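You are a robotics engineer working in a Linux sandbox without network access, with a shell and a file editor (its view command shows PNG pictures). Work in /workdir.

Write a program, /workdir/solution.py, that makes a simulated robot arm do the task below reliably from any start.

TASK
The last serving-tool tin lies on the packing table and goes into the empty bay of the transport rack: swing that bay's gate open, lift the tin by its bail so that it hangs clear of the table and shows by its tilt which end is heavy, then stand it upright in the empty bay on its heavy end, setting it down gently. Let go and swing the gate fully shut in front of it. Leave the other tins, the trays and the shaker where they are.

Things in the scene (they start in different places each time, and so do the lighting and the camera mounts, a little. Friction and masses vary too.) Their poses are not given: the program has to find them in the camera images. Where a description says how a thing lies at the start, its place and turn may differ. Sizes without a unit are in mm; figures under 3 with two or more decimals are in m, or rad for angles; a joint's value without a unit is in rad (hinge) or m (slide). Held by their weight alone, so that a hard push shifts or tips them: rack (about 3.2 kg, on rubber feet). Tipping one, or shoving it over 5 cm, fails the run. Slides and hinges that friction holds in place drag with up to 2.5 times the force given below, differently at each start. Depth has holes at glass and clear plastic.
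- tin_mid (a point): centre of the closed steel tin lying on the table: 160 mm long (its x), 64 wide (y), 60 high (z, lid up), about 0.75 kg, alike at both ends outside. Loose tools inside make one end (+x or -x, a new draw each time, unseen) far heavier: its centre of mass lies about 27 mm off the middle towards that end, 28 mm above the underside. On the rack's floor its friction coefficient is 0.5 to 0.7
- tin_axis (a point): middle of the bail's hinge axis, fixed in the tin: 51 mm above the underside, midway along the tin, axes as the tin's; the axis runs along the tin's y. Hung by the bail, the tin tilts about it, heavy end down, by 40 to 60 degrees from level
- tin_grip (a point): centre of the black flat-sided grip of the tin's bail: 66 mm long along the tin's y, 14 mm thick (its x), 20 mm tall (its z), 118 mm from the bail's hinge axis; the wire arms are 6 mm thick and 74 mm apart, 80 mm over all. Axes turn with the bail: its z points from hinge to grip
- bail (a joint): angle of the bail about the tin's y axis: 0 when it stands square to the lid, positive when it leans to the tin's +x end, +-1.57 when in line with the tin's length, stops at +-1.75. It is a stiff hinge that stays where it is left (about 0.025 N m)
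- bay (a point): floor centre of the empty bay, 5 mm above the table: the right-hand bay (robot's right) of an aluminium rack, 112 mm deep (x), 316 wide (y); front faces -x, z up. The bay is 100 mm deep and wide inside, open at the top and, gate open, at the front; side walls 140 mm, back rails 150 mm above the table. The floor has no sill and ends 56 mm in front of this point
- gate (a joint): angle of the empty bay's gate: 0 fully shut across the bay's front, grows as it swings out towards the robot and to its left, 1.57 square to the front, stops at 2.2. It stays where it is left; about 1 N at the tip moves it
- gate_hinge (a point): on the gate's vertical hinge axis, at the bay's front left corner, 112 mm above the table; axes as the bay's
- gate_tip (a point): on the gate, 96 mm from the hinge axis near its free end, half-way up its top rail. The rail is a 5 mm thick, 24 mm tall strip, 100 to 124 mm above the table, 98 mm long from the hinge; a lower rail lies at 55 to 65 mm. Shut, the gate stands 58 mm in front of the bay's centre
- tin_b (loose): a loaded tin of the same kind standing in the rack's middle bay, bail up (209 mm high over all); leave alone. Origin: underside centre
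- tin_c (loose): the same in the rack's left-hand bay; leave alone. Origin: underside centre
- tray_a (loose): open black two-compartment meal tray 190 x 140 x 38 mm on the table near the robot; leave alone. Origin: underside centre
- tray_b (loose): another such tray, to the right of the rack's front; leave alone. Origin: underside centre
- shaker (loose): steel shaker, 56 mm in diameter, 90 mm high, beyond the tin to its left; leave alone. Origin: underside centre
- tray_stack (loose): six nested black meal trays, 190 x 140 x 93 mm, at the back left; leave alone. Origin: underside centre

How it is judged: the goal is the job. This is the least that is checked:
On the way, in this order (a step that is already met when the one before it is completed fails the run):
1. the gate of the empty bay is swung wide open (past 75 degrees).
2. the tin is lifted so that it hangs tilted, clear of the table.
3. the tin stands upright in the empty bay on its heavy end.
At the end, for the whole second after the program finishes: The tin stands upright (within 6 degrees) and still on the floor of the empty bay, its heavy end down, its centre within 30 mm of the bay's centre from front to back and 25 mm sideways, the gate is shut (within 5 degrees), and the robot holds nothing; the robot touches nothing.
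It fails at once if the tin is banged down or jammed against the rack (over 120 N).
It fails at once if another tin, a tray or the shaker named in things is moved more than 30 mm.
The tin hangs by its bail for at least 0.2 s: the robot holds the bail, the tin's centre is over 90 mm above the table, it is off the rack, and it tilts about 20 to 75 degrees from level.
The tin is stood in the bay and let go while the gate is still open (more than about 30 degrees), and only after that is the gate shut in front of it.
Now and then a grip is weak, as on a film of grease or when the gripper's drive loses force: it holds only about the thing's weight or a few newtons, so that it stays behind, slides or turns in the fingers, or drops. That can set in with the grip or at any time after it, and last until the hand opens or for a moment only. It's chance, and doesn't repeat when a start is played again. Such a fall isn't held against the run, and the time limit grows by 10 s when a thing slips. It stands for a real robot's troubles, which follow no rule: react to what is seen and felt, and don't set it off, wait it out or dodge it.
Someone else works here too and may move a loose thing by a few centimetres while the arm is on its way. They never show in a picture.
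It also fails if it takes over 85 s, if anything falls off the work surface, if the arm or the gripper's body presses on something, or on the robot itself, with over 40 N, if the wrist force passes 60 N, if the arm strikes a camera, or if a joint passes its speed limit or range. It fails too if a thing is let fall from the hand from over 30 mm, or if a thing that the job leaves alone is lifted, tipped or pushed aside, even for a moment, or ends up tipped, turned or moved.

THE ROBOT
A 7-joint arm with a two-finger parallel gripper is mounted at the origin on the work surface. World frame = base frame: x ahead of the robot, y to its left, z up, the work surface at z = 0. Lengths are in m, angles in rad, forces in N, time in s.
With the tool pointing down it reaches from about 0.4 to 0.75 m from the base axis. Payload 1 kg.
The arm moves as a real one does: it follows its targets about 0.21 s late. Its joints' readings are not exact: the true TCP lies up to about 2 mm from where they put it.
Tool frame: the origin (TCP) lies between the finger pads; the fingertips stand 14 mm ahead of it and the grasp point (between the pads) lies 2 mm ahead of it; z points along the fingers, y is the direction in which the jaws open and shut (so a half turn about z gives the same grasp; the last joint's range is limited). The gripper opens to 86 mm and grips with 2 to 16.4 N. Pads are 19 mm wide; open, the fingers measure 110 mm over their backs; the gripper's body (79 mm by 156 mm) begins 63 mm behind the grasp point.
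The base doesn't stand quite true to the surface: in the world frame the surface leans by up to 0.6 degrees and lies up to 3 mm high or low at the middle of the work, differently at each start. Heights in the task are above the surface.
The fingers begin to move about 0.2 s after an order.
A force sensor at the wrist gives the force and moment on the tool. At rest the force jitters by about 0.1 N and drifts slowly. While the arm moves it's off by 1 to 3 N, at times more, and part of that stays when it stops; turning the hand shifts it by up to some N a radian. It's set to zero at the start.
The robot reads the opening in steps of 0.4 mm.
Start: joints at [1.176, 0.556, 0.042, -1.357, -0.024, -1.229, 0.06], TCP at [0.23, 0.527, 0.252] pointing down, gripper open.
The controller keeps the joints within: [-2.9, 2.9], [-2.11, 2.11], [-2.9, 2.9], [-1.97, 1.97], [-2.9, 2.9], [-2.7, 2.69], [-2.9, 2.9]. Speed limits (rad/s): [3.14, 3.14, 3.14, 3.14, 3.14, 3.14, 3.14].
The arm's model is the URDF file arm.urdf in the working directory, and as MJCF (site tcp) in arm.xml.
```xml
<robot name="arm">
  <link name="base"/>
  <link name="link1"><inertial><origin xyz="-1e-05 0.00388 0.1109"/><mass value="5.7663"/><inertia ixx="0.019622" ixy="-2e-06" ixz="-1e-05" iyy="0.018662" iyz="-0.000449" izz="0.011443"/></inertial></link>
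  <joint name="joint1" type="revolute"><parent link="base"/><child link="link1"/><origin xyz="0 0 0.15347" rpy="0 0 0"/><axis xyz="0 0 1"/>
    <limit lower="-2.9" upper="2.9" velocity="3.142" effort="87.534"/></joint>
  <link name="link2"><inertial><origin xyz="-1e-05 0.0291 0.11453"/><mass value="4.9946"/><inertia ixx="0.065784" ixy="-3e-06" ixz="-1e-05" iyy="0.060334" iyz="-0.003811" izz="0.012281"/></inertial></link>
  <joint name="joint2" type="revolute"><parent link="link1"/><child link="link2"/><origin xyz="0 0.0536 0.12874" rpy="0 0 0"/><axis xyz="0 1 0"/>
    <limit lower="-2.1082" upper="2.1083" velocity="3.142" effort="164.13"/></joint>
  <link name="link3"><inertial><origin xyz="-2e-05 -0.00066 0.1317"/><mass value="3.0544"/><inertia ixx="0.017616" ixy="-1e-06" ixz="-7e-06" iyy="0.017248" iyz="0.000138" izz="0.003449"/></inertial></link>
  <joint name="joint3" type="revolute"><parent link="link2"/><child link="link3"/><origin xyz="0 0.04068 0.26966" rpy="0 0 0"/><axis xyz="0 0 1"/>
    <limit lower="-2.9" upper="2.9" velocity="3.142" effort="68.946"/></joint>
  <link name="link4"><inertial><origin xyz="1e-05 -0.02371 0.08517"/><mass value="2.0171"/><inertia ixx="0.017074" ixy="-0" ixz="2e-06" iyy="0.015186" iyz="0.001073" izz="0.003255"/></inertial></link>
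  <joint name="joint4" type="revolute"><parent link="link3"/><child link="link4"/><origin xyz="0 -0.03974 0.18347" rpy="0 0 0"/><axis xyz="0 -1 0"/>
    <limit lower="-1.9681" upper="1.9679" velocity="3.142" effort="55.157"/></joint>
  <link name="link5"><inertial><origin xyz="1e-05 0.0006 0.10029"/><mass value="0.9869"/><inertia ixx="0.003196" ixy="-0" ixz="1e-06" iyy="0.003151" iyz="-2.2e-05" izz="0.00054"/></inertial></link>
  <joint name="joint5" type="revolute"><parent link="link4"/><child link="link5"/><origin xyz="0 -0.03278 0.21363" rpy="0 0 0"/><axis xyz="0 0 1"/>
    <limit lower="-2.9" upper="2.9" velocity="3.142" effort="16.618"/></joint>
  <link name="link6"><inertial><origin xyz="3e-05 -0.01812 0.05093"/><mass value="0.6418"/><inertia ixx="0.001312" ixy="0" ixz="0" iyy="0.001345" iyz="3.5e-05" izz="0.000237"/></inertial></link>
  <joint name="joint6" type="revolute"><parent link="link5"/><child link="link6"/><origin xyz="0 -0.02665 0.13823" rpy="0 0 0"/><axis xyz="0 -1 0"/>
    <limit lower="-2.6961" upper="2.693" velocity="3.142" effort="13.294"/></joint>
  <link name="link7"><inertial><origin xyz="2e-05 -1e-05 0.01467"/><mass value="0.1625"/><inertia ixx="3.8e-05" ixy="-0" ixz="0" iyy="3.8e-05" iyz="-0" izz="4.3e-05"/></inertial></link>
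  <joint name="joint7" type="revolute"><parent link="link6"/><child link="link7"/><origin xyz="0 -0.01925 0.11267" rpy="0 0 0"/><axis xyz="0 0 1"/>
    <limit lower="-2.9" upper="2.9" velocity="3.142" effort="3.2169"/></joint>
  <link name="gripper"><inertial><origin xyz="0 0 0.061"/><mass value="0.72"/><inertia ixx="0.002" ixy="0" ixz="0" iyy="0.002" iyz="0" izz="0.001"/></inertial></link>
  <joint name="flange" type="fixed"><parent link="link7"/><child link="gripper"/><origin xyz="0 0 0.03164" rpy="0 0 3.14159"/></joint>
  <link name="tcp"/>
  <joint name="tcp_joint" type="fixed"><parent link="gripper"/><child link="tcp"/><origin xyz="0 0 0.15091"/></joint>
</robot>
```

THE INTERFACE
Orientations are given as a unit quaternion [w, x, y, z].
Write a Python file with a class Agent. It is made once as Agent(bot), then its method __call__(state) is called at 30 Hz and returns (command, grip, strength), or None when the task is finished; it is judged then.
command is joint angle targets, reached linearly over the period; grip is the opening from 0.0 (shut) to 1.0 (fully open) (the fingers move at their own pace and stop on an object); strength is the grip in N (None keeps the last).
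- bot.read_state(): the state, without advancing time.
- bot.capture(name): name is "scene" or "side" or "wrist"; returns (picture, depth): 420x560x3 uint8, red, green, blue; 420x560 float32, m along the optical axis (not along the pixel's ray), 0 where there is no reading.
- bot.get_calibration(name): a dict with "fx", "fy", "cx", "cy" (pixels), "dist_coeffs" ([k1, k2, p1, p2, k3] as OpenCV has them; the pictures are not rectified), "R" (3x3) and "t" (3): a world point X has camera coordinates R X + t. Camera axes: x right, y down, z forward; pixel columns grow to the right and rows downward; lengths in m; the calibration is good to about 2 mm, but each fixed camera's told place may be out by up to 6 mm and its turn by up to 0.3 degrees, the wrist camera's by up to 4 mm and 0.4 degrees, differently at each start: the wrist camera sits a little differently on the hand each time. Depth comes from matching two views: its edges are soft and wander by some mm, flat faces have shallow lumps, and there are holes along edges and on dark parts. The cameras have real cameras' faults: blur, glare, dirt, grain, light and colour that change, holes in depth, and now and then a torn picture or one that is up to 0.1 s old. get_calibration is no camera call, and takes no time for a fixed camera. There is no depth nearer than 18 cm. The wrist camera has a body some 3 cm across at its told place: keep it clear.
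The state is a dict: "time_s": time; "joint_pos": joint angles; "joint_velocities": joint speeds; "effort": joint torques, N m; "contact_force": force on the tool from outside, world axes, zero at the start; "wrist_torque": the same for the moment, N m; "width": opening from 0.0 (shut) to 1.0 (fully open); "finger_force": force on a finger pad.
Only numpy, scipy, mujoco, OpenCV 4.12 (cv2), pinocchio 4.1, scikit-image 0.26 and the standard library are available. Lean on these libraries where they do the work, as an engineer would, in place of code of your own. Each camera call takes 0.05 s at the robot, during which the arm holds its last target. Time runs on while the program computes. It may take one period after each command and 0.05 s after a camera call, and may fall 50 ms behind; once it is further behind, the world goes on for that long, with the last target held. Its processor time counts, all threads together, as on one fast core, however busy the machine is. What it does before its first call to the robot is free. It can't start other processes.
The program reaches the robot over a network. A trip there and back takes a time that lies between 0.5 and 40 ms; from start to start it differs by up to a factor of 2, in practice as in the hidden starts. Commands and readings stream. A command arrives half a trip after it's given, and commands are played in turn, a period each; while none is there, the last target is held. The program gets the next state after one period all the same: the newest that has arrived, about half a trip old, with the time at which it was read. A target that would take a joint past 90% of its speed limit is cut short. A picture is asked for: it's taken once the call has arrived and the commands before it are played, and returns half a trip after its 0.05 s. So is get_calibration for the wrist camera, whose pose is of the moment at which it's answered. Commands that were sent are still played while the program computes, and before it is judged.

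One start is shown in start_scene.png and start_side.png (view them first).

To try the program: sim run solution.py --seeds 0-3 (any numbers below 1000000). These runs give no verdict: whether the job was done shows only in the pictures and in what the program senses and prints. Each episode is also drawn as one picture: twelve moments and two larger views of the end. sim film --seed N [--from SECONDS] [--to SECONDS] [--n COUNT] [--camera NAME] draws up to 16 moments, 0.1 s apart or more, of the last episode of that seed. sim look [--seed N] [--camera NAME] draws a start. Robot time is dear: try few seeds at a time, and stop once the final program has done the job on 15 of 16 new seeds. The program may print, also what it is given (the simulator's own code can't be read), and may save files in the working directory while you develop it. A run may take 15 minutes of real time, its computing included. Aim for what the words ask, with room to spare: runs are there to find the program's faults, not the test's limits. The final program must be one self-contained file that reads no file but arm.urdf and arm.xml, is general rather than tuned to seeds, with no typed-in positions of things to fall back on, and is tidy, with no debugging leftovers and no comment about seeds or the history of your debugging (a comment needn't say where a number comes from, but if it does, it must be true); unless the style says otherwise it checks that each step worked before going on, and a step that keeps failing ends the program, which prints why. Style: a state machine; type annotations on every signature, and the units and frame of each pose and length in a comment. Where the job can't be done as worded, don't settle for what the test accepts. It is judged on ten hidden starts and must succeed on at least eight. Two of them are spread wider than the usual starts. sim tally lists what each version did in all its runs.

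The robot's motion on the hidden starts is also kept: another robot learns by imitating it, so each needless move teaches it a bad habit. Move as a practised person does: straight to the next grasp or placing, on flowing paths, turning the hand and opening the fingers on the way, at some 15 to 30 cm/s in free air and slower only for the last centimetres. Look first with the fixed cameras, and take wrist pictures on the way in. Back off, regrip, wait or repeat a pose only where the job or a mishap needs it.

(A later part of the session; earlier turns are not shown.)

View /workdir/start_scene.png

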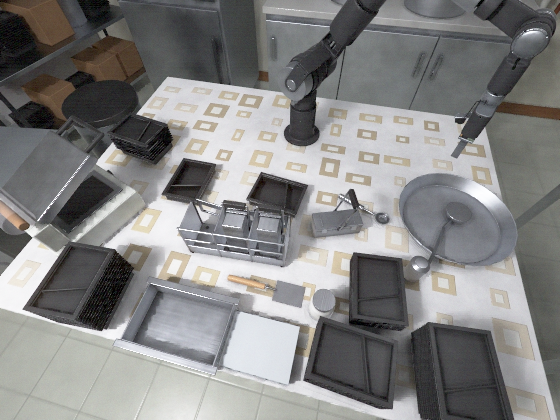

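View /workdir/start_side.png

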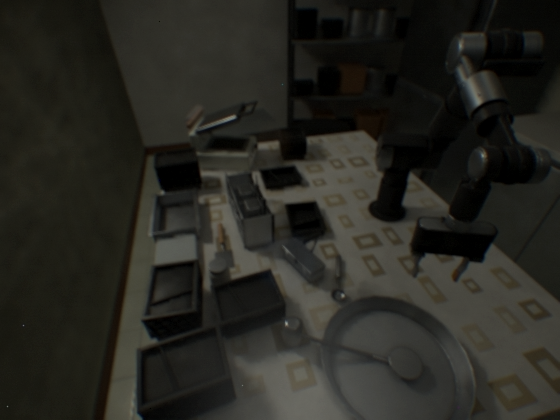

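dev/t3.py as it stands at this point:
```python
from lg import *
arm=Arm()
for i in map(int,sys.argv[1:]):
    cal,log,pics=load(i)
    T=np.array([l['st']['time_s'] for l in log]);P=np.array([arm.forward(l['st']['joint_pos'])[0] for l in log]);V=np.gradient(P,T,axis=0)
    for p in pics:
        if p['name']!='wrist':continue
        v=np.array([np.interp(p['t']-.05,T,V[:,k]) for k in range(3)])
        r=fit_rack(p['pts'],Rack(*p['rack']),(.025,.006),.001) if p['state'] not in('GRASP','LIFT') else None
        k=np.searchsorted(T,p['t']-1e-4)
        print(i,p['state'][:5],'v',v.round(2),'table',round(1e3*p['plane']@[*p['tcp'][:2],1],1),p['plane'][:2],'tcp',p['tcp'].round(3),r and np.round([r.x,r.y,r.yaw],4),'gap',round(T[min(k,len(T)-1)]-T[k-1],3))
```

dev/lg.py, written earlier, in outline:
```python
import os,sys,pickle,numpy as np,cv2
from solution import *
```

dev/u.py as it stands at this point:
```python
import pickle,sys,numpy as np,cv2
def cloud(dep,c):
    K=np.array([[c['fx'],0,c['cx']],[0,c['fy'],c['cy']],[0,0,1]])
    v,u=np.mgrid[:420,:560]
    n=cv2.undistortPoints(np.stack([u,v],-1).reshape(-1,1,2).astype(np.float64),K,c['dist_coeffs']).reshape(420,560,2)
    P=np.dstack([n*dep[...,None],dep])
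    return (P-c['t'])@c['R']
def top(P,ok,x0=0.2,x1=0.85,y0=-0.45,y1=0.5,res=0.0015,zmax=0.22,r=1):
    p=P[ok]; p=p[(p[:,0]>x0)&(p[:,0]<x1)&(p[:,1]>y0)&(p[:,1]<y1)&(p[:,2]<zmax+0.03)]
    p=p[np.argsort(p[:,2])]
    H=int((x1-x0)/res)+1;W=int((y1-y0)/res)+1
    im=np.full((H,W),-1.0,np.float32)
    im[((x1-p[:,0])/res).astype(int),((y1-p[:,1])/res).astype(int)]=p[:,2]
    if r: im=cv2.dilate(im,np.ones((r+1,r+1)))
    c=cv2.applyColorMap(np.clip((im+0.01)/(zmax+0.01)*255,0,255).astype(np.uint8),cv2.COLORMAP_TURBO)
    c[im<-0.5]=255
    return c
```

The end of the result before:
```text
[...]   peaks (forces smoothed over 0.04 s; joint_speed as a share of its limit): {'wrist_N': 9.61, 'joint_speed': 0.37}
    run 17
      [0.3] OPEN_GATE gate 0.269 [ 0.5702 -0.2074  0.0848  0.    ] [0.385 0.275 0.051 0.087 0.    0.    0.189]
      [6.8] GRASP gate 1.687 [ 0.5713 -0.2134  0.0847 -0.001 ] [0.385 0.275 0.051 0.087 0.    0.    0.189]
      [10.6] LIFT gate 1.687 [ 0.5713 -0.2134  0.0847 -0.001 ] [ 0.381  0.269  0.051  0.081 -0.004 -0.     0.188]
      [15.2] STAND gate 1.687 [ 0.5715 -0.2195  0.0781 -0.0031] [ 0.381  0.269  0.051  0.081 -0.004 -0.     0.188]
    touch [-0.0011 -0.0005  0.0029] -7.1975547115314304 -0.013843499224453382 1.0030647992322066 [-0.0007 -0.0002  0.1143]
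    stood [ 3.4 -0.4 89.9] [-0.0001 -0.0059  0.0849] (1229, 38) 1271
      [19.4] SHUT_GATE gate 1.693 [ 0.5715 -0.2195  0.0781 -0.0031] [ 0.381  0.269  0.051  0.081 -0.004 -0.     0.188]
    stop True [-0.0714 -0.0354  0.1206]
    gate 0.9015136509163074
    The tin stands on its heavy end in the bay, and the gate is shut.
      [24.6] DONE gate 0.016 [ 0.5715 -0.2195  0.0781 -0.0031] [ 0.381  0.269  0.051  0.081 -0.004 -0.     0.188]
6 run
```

```bash
cd /workdir; python dev/t3.py 17 14 15; cat > dev/t5.py <<'E'
from lg import *
sys.path.insert(0,'dev');from u import top
ims=[]
for i in map(int,sys.argv[1:]):
    cal,log,pics=load(i);row=[]
    for p in [p for p in pics if p['name']=='wrist' and p['state'] in('RELEASE','STAND')][:2]:
        r=fit_rack(p['pts'],Rack(*p['rack']),(.025,.006),.001); P=r.to_bay(p['pts'])
        I=top(P,np.ones(len(P),bool),-.2,.08,-.08,.2,.0006,r=1,zmax=.3)
        for b in RACK_BOXES: cv2.rectangle(I,(int((.2-b[1]-b[4])/.0006),int((.08-b[0]-b[3])/.0006)),(int((.2-b[1]+b[4])/.0006),int((.08-b[0]+b[3])/.0006)),(0,0,0))
        row+=[I,cv2.resize(p['pic'][0][:,:,::-1],(I.shape[1],I.shape[0]))]
    ims.append(np.hstack(row))
cv2.imwrite('dev/b.png',np.vstack(ims))
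E
python dev/t5.py 17 14 8; python dev/lg.py 17 14.6 19.4 4
```

View /workdir/dev/b.png

```text
17 OPEN_ v [ 0.01 -0.01 -0.1 ] table -0.3 [-0.0109 -0.0049] tcp [ 0.52  -0.239  0.232] [ 0.5713 -0.2134  0.0847] gap 0.117
17 OPEN_ v [ 0.   -0.01  0.18] table 9.0 [-0.0111 -0.0043] tcp [ 0.433 -0.181  0.21 ] [ 0.5707 -0.2134  0.0849] gap 0.108
17 GRASP v [ 0.01  0.02 -0.08] table -1.4 [-0.0095 -0.0063] tcp [0.426 0.278 0.262] None gap 0.117
17 GRASP v [-0.01 -0.   -0.05] table -0.4 [-0.0082 -0.0106] tcp [0.403 0.271 0.167] None gap 0.117
17 LIFT v [0.01 0.   0.15] table 11.1 [-0.0055 -0.0087] tcp [0.377 0.266 0.249] None gap 0.117
17 STAND v [ 0.05 -0.01 -0.05] table -2.5 [-0.0059 -0.0097] tcp [ 0.465 -0.222  0.353] [ 0.5715 -0.2195  0.0781] gap 0.117
17 RELEA v [-0.   -0.    0.14] table 0.1 [-0.0103 -0.0073] tcp [ 0.587 -0.218  0.242] [ 0.57   -0.2135  0.0814] gap 0.108
17 SHUT_ v [-0.02 -0.01  0.11] table 1.5 [-0.0093 -0.0024] tcp [ 0.483 -0.26   0.213] [ 0.5724 -0.2138  0.0908] gap 0.0
14 OPEN_ v [ 0.01 -0.01 -0.1 ] table -2.7 [0.003  0.0114] tcp [ 0.582 -0.267  0.232] [ 0.6337 -0.2482 -0.0798] gap 0.117
14 OPEN_ v [ 0.   -0.01  0.18] table -1.3 [0.001  0.0102] tcp [ 0.502 -0.193  0.209] [ 0.6333 -0.2472 -0.0777] gap 0.108
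14 GRASP v [ 0.01  0.02 -0.1 ] table -5.2 [-0.0012  0.008 ] tcp [0.399 0.266 0.269] None gap 0.108
14 GRASP v [ 0.   -0.   -0.05] table 2.1 [-0.002   0.0074] tcp [0.398 0.273 0.165] None gap 0.117
14 LIFT v [ 0.   -0.01  0.15] table 3.4 [-0.0052  0.0122] tcp [0.396 0.273 0.251] None gap 0.117
14 STAND v [ 0.04 -0.01 -0.06] table -2.4 [0.0025 0.0061] tcp [ 0.525 -0.238  0.349] [ 0.6358 -0.2506 -0.0802] gap 0.117
14 RELEA v [-0.   -0.    0.14] table -0.3 [0.006  0.0047] tcp [ 0.656 -0.255  0.24 ] [ 0.6323 -0.2503 -0.0868] gap 0.108
14 SHUT_ v [-0.02 -0.    0.11] table -1.6 [-0.0039  0.0084] tcp [ 0.541 -0.278  0.214] [ 0.6352 -0.2503 -0.0706] gap 0.0
15 OPEN_ v [ 0.03 -0.02 -0.08] table 4.4 [-0.0133  0.0006] tcp [ 0.569 -0.338  0.232] [ 0.6263 -0.3158 -0.0397] gap 0.117
15 OPEN_ v [ 0.   -0.01  0.18] table 5.2 [-0.0079 -0.0007] tcp [ 0.493 -0.265  0.208] [ 0.6259 -0.3163 -0.0357] gap 0.117
15 GRASP v [ 0.01 -0.   -0.1 ] table 0.1 [-0.0097  0.0048] tcp [0.492 0.306 0.266] None gap 0.117
15 GRASP v [-0.   -0.01 -0.04] table 6.4 [-0.0086  0.002 ] tcp [0.483 0.291 0.168] None gap 0.108
15 LIFT v [-0.01 -0.01  0.14] table 6.3 [-0.0108  0.0085] tcp [0.474 0.273 0.249] None gap 0.117
15 STAND v [ 0.03 -0.02 -0.06] table 4.8 [-0.0127  0.0003] tcp [ 0.516 -0.313  0.356] [ 0.6262 -0.3164 -0.037 ] gap 0.117
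15 RELEA v [0.   0.   0.14] table 4.2 [-0.0122 -0.0004] tcp [ 0.645 -0.317  0.243] [ 0.6269 -0.3162 -0.0352] gap 0.117
15 SHUT_ v [-0.02 -0.    0.12] table 4.0 [-0.0128  0.0061] tcp [ 0.534 -0.347  0.219] [ 0.6266 -0.3162 -0.0271] gap 0.0
14.62 CARRY [ 451.8 -218.6  367.5] [ 442.7 -183.4  371.1] F [-1.5 -0.7 -7.9] M [-0.14 -0.01  0.03] w13.8 f16.4
14.76 CARRY [ 455.6 -222.9  362.8] [ 445.8 -205.7  371.2] F [-1.9 -1.2 -7.8] M [-0.2   0.02  0.03] w13.8 f16.4
14.89 CARRY [ 460.3 -222.8  355.2] [ 449.8 -217.7  368.9] F [-1.9 -1.2 -6.8] M [-0.21  0.02  0.02] w13.8 f16.4
15.03 CARRY [ 465.3 -222.4  347.3] [ 454.3 -220.7  362.3] F [-1.4  0.7 -7.4] M [-0.04  0.08  0.04] w13.8 f16.4
15.16 CARRY [ 470.2 -221.9  339.4] [ 461.6 -221.8  355.7] F [-1.3 -0.8 -7.1] M [-0.03 -0.04  0.03] w13.8 f16.4
15.38 STAND [ 476.4 -221.7  329. ] [ 469.3 -221.8  343.5] F [-1.7 -0.1 -8.8] M [-0.03 -0.05  0.01] w13.8 f16.4
15.51 STAND [ 487.  -222.1  311. ] [ 471.6 -221.8  338.1] F [-3.5  0.1 -7.3] M [0.04 0.17 0.03] w13.8 f16.4
15.64 STAND [ 497.2 -222.7  293.3] [ 479.3 -222.9  326.9] F [-2.1 -1.  -5.7] M [-0.12 -0.05  0.03] w13.8 f16.4
15.78 STAND [ 507.2 -223.4  276. ] [ 487.9 -222.5  308.5] F [-3.1  0.1 -6.8] M [0.08 0.04 0.02] w13.8 f16.4
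15.91 STAND [ 516.  -223.8  260.5] [ 497.5 -225.1  291.4] F [-2.1 -1.5 -7.6] M [-0.09 -0.03  0.02] w13.8 f16.4
16.04 STAND [ 522.2 -223.5  248.3] [ 507.3 -225.3  274.6] F [-2.4 -0.5 -7.6] M [-0.1  -0.02  0.04] w13.8 f16.4
16.18 STAND [ 528.2 -223.   236.4] [ 515.9 -223.8  259.5] F [-2.   0.6 -8.3] M [ 0.04 -0.05  0.02] w13.8 f16.4
16.31 STAND [ 534.1 -222.5  224.6] [ 522.5 -224.   247.6] F [-1.9 -0.3 -6.9] M [-0.08 -0.01  0.03] w13.8 f16.4
16.44 STAND [ 537.9 -222.2  216.9] [ 528.6 -223.1  235.6] F [-1.6  0.7 -7.5] M [-0.04 -0.01  0.03] w13.8 f16.4
16.57 STAND [ 539.  -222.2  214.7] [ 534.3 -222.1  224.1] F [-1.1  0.1 -8.1] M [-0.02 -0.08  0.03] w13.8 f16.4
16.71 STAND [ 539.9 -222.1  212.9] [ 536.9 -222.   217.4] F [-1.7 -0.  -7.9] M [-0.   -0.01  0.03] w13.8 f16.4
16.84 STAND [ 540.8 -222.   211.1] [ 538.5 -222.3  214.9] F [-1.9 -0.4 -7.2] M [-0.05 -0.02  0.03] w13.8 f16.4
16.98 STAND [ 541.7 -221.9  209.3] [ 539.5 -222.4  213.9] F [-2.5 -0.  -2.7] M [0.04 0.13 0.03] w13.8 f16.4
17.11 STAND [ 540.4 -222.5  213.9] [ 540.7 -222.8  213.7] F [-2.5  0.5  4.2] M [0.21 0.31 0.03] w13.8 f16.4
17.24 STAND [ 544.1 -222.2  213.8] [ 541.4 -222.6  213.7] F [-1.9  0.5  3.3] M [0.22 0.06 0.03] w13.8 f16.4
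17.38 STAND [ 550.7 -221.7  213.3] [ 541.7 -222.1  213.8] F [-2.1  0.2  1.5] M [0.03 0.05 0.01] w13.8 f16.4
17.51 STAND [ 557.9 -221.2  212.1] [ 544.4 -222.5  213.6] F [-3.1 -0.2  2.4] M [0.11 0.32 0.03] w13.8 f16.4
17.64 STAND [ 565.  -220.6  210.4] [ 552.3 -221.6  212.8] F [-1.1 -0.1  1.5] M [ 0.07 -0.03  0.02] w13.8 f16.4
17.77 STAND [ 572.  -220.1  208.2] [ 559.2 -221.1  211.6] F [-1.4 -0.8  1.9] M [ 0.1  -0.09  0.03] w13.8 f16.4
17.91 STAND [ 578.8 -219.5  205.4] [ 566.3 -220.3  209.6] F [-1.3  0.3  0.4] M [ 0.06 -0.21  0.03] w13.8 f16.4
18.04 STAND [ 585.1 -219.1  202.3] [ 573.  -219.7  207.4] F [-0.4 -0.4  0. ] M [ 0.07 -0.26  0.02] w13.8 f16.4
18.18 STAND [ 589.3 -218.7  199.8] [ 579.6 -219.2  204.5] F [-1.9  0.5 -0.9] M [ 0.06 -0.32  0.02] w13.8 f16.4
18.31 STAND [ 590.6 -218.6  199. ] [ 585.  -218.7  201.2] F [-1.   0.8 -1.2] M [-0.01 -0.28  0.03] w13.8 f16.4
18.44 STAND [ 590.6 -218.6  199. ] [ 587.6 -218.6  199. ] F [-2.2 -0.1 -0.9] M [-0.03  0.03  0.02] w13.8 f16.4
18.57 RELEA [ 587.7 -218.6  198.9] [ 588.4 -218.6  198.9] F [-3.4  0.2  0.2] M [-0.05  0.37  0.  ] w13.8 f16.4
18.71 RELEA [ 587.7 -218.6  198.9] [ 589.1 -218.4  198.9] F [-3.7 -0.6  0.3] M [-0.04  0.22  0.03] w14.2 f0.2
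18.84 RELEA [ 587.7 -218.6  199.4] [ 590.9 -217.5  199.1] F [-1.9  0.5  0.3] M [-0.01 -0.    0.03] w31.2 f0.0
18.98 RELEA [ 587.7 -218.6  207.8] [ 589.1 -218.6  198.3] F [-2.2 -0.   0.2] M [-0.03  0.01  0.02] w35.6 f0.0
19.11 RELEA [ 587.7 -218.6  226.4] [ 588.3 -218.3  198.5] F [-1.2 -0.3 -0.2] M [-0.03 -0.06  0.02] w35.9 f0.0
19.24 RELEA [ 587.7 -218.6  246.4] [ 585.2 -217.3  206.8] F [-3.5 -1.4 -0.8] M [-0.03 -0.01  0.03] w35.9 f0.0
19.38 RELEA [ 587.7 -218.6  266.1] [ 587.3 -218.1  228. ] F [-2.1 -0.7  0.6] M [-0.03 -0.01  0.03] w35.9 f0.0
```

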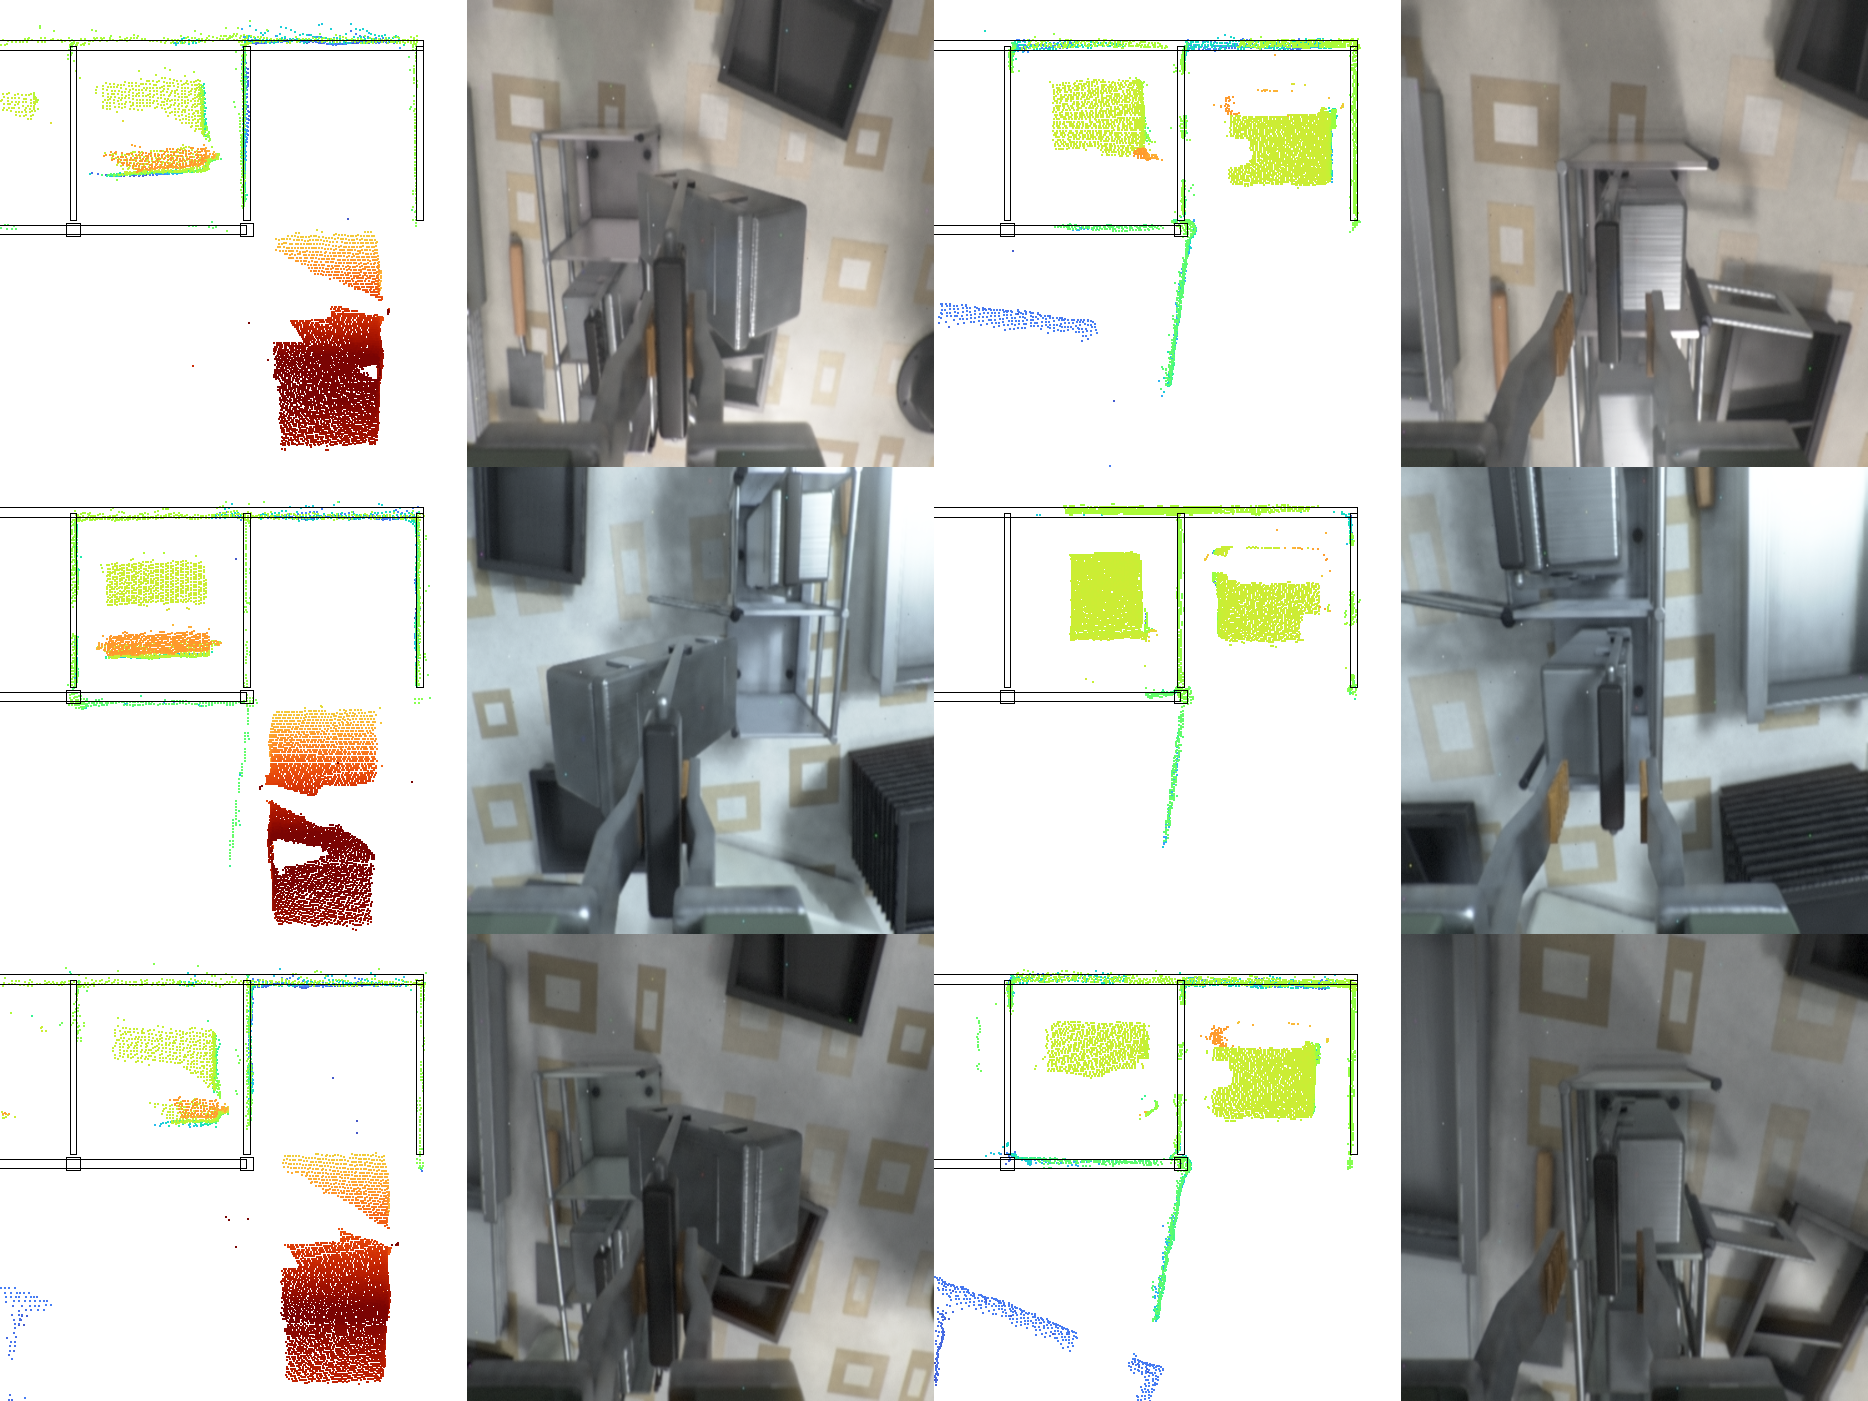

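```bash
cd /workdir; cat > dev/t6.py <<'E'
from lg import *
R={}
for i in range(8,18):
    cal,log,pics=load(i)
    g=lambda s:[p for p in pics if p['state']==s][0]
    for z in (0,.09,.115,.13):
        e={s:fit_rack(g(s)['pts'][g(s)['pts'][:,2]>z],Rack(*g(s)['rack']),(.025,.006),.001) for s in('OPEN_GATE','STAND','RELEASE')}
        ref=e['RELEASE']
        R.setdefault(z,[]).append([ref.to_bay(np.array([e[s].x,e[s].y,0]))[k]*1e3 if e[s] and ref else np.nan for k in(1,0) for s in('OPEN_GATE','STAND')])
for z,v in R.items():
    v=np.array(v);print(z);print(v.T.round(1));print('avg y',v[:,:2].mean(1).round(1))
E
python dev/t6.py
```

```text
0
[[ 0.7 -1.   0.5 -0.6 -0.7 -0.5  2.2  0.4 -0.4  0. ]
 [ 2.  -0.4  0.2 -0.9  0.5 -0.9 -0.  -0.2  0.1 -6.1]
 [-0.9 -1.  -3.1 -0.8 -2.5  1.8  1.2 -0.6  0.8  1.3]
 [-0.9 -0.3  0.3 -2.2 -2.3  2.1  3.5 -0.6 -0.6  1. ]]
avg y [ 1.4 -0.7  0.3 -0.8 -0.1 -0.7  1.1  0.1 -0.2 -3. ]
0.09
[[-0.6 -0.8  0.7 -0.5 -3.4  3.3  1.5  0.3 -4.5 -1.8]
 [ 0.7 -0.5 -0.  -0.7 -2.6 -0.7  0.1 -0.2 -0.6 -6.2]
 [ 1.6  2.4 -1.9  0.7 -2.7  0.8  1.4  0.9  1.6  1.1]
 [ 1.3  3.2  1.7  2.  -1.7  1.5  2.9  2.4  1.   4.9]]
avg y [ 0.  -0.7  0.3 -0.6 -3.   1.3  0.8  0.  -2.5 -4. ]
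0.115
[[-0.7  2.7  1.  -0.6  0.   3.  -0.2 -2.6 -4.4  0.1]
 [ 0.4 -0.2  0.1 -0.2  0.7 -0.8 -0.1 -0.2 -0.6 -2.4]
 [-1.7 -0.6 -1.9  1.5 -2.4  0.5  4.5 -4.5  0.3  1.1]
 [ 2.7 -0.1 -3.1  2.7 -1.   1.1  3.   1.7 -0.6  2.4]]
avg y [-0.1  1.2  0.5 -0.4  0.3  1.1 -0.1 -1.4 -2.5 -1.1]
0.13
[[-0.6 -0.8  1.4 -4.  -0.7 -0.2  1.2  0.6 -4.6  0.2]
 [ 0.3 -3.6 -0.  -3.8 -2.8 -4.1 -0.1 -0.1 -1.  -2.3]
 [ 0.2 -0.7 -3.5  4.  -2.2 -0.9  0.8 -0.6 -0.4 -0.5]
 [ 0.3 -0.2 -4.6  1.8 -0.9 -0.3  2.3  0.2 -1.2 -0.2]]
avg y [-0.1 -2.2  0.7 -3.9 -1.8 -2.1  0.6  0.3 -2.8 -1. ]
```

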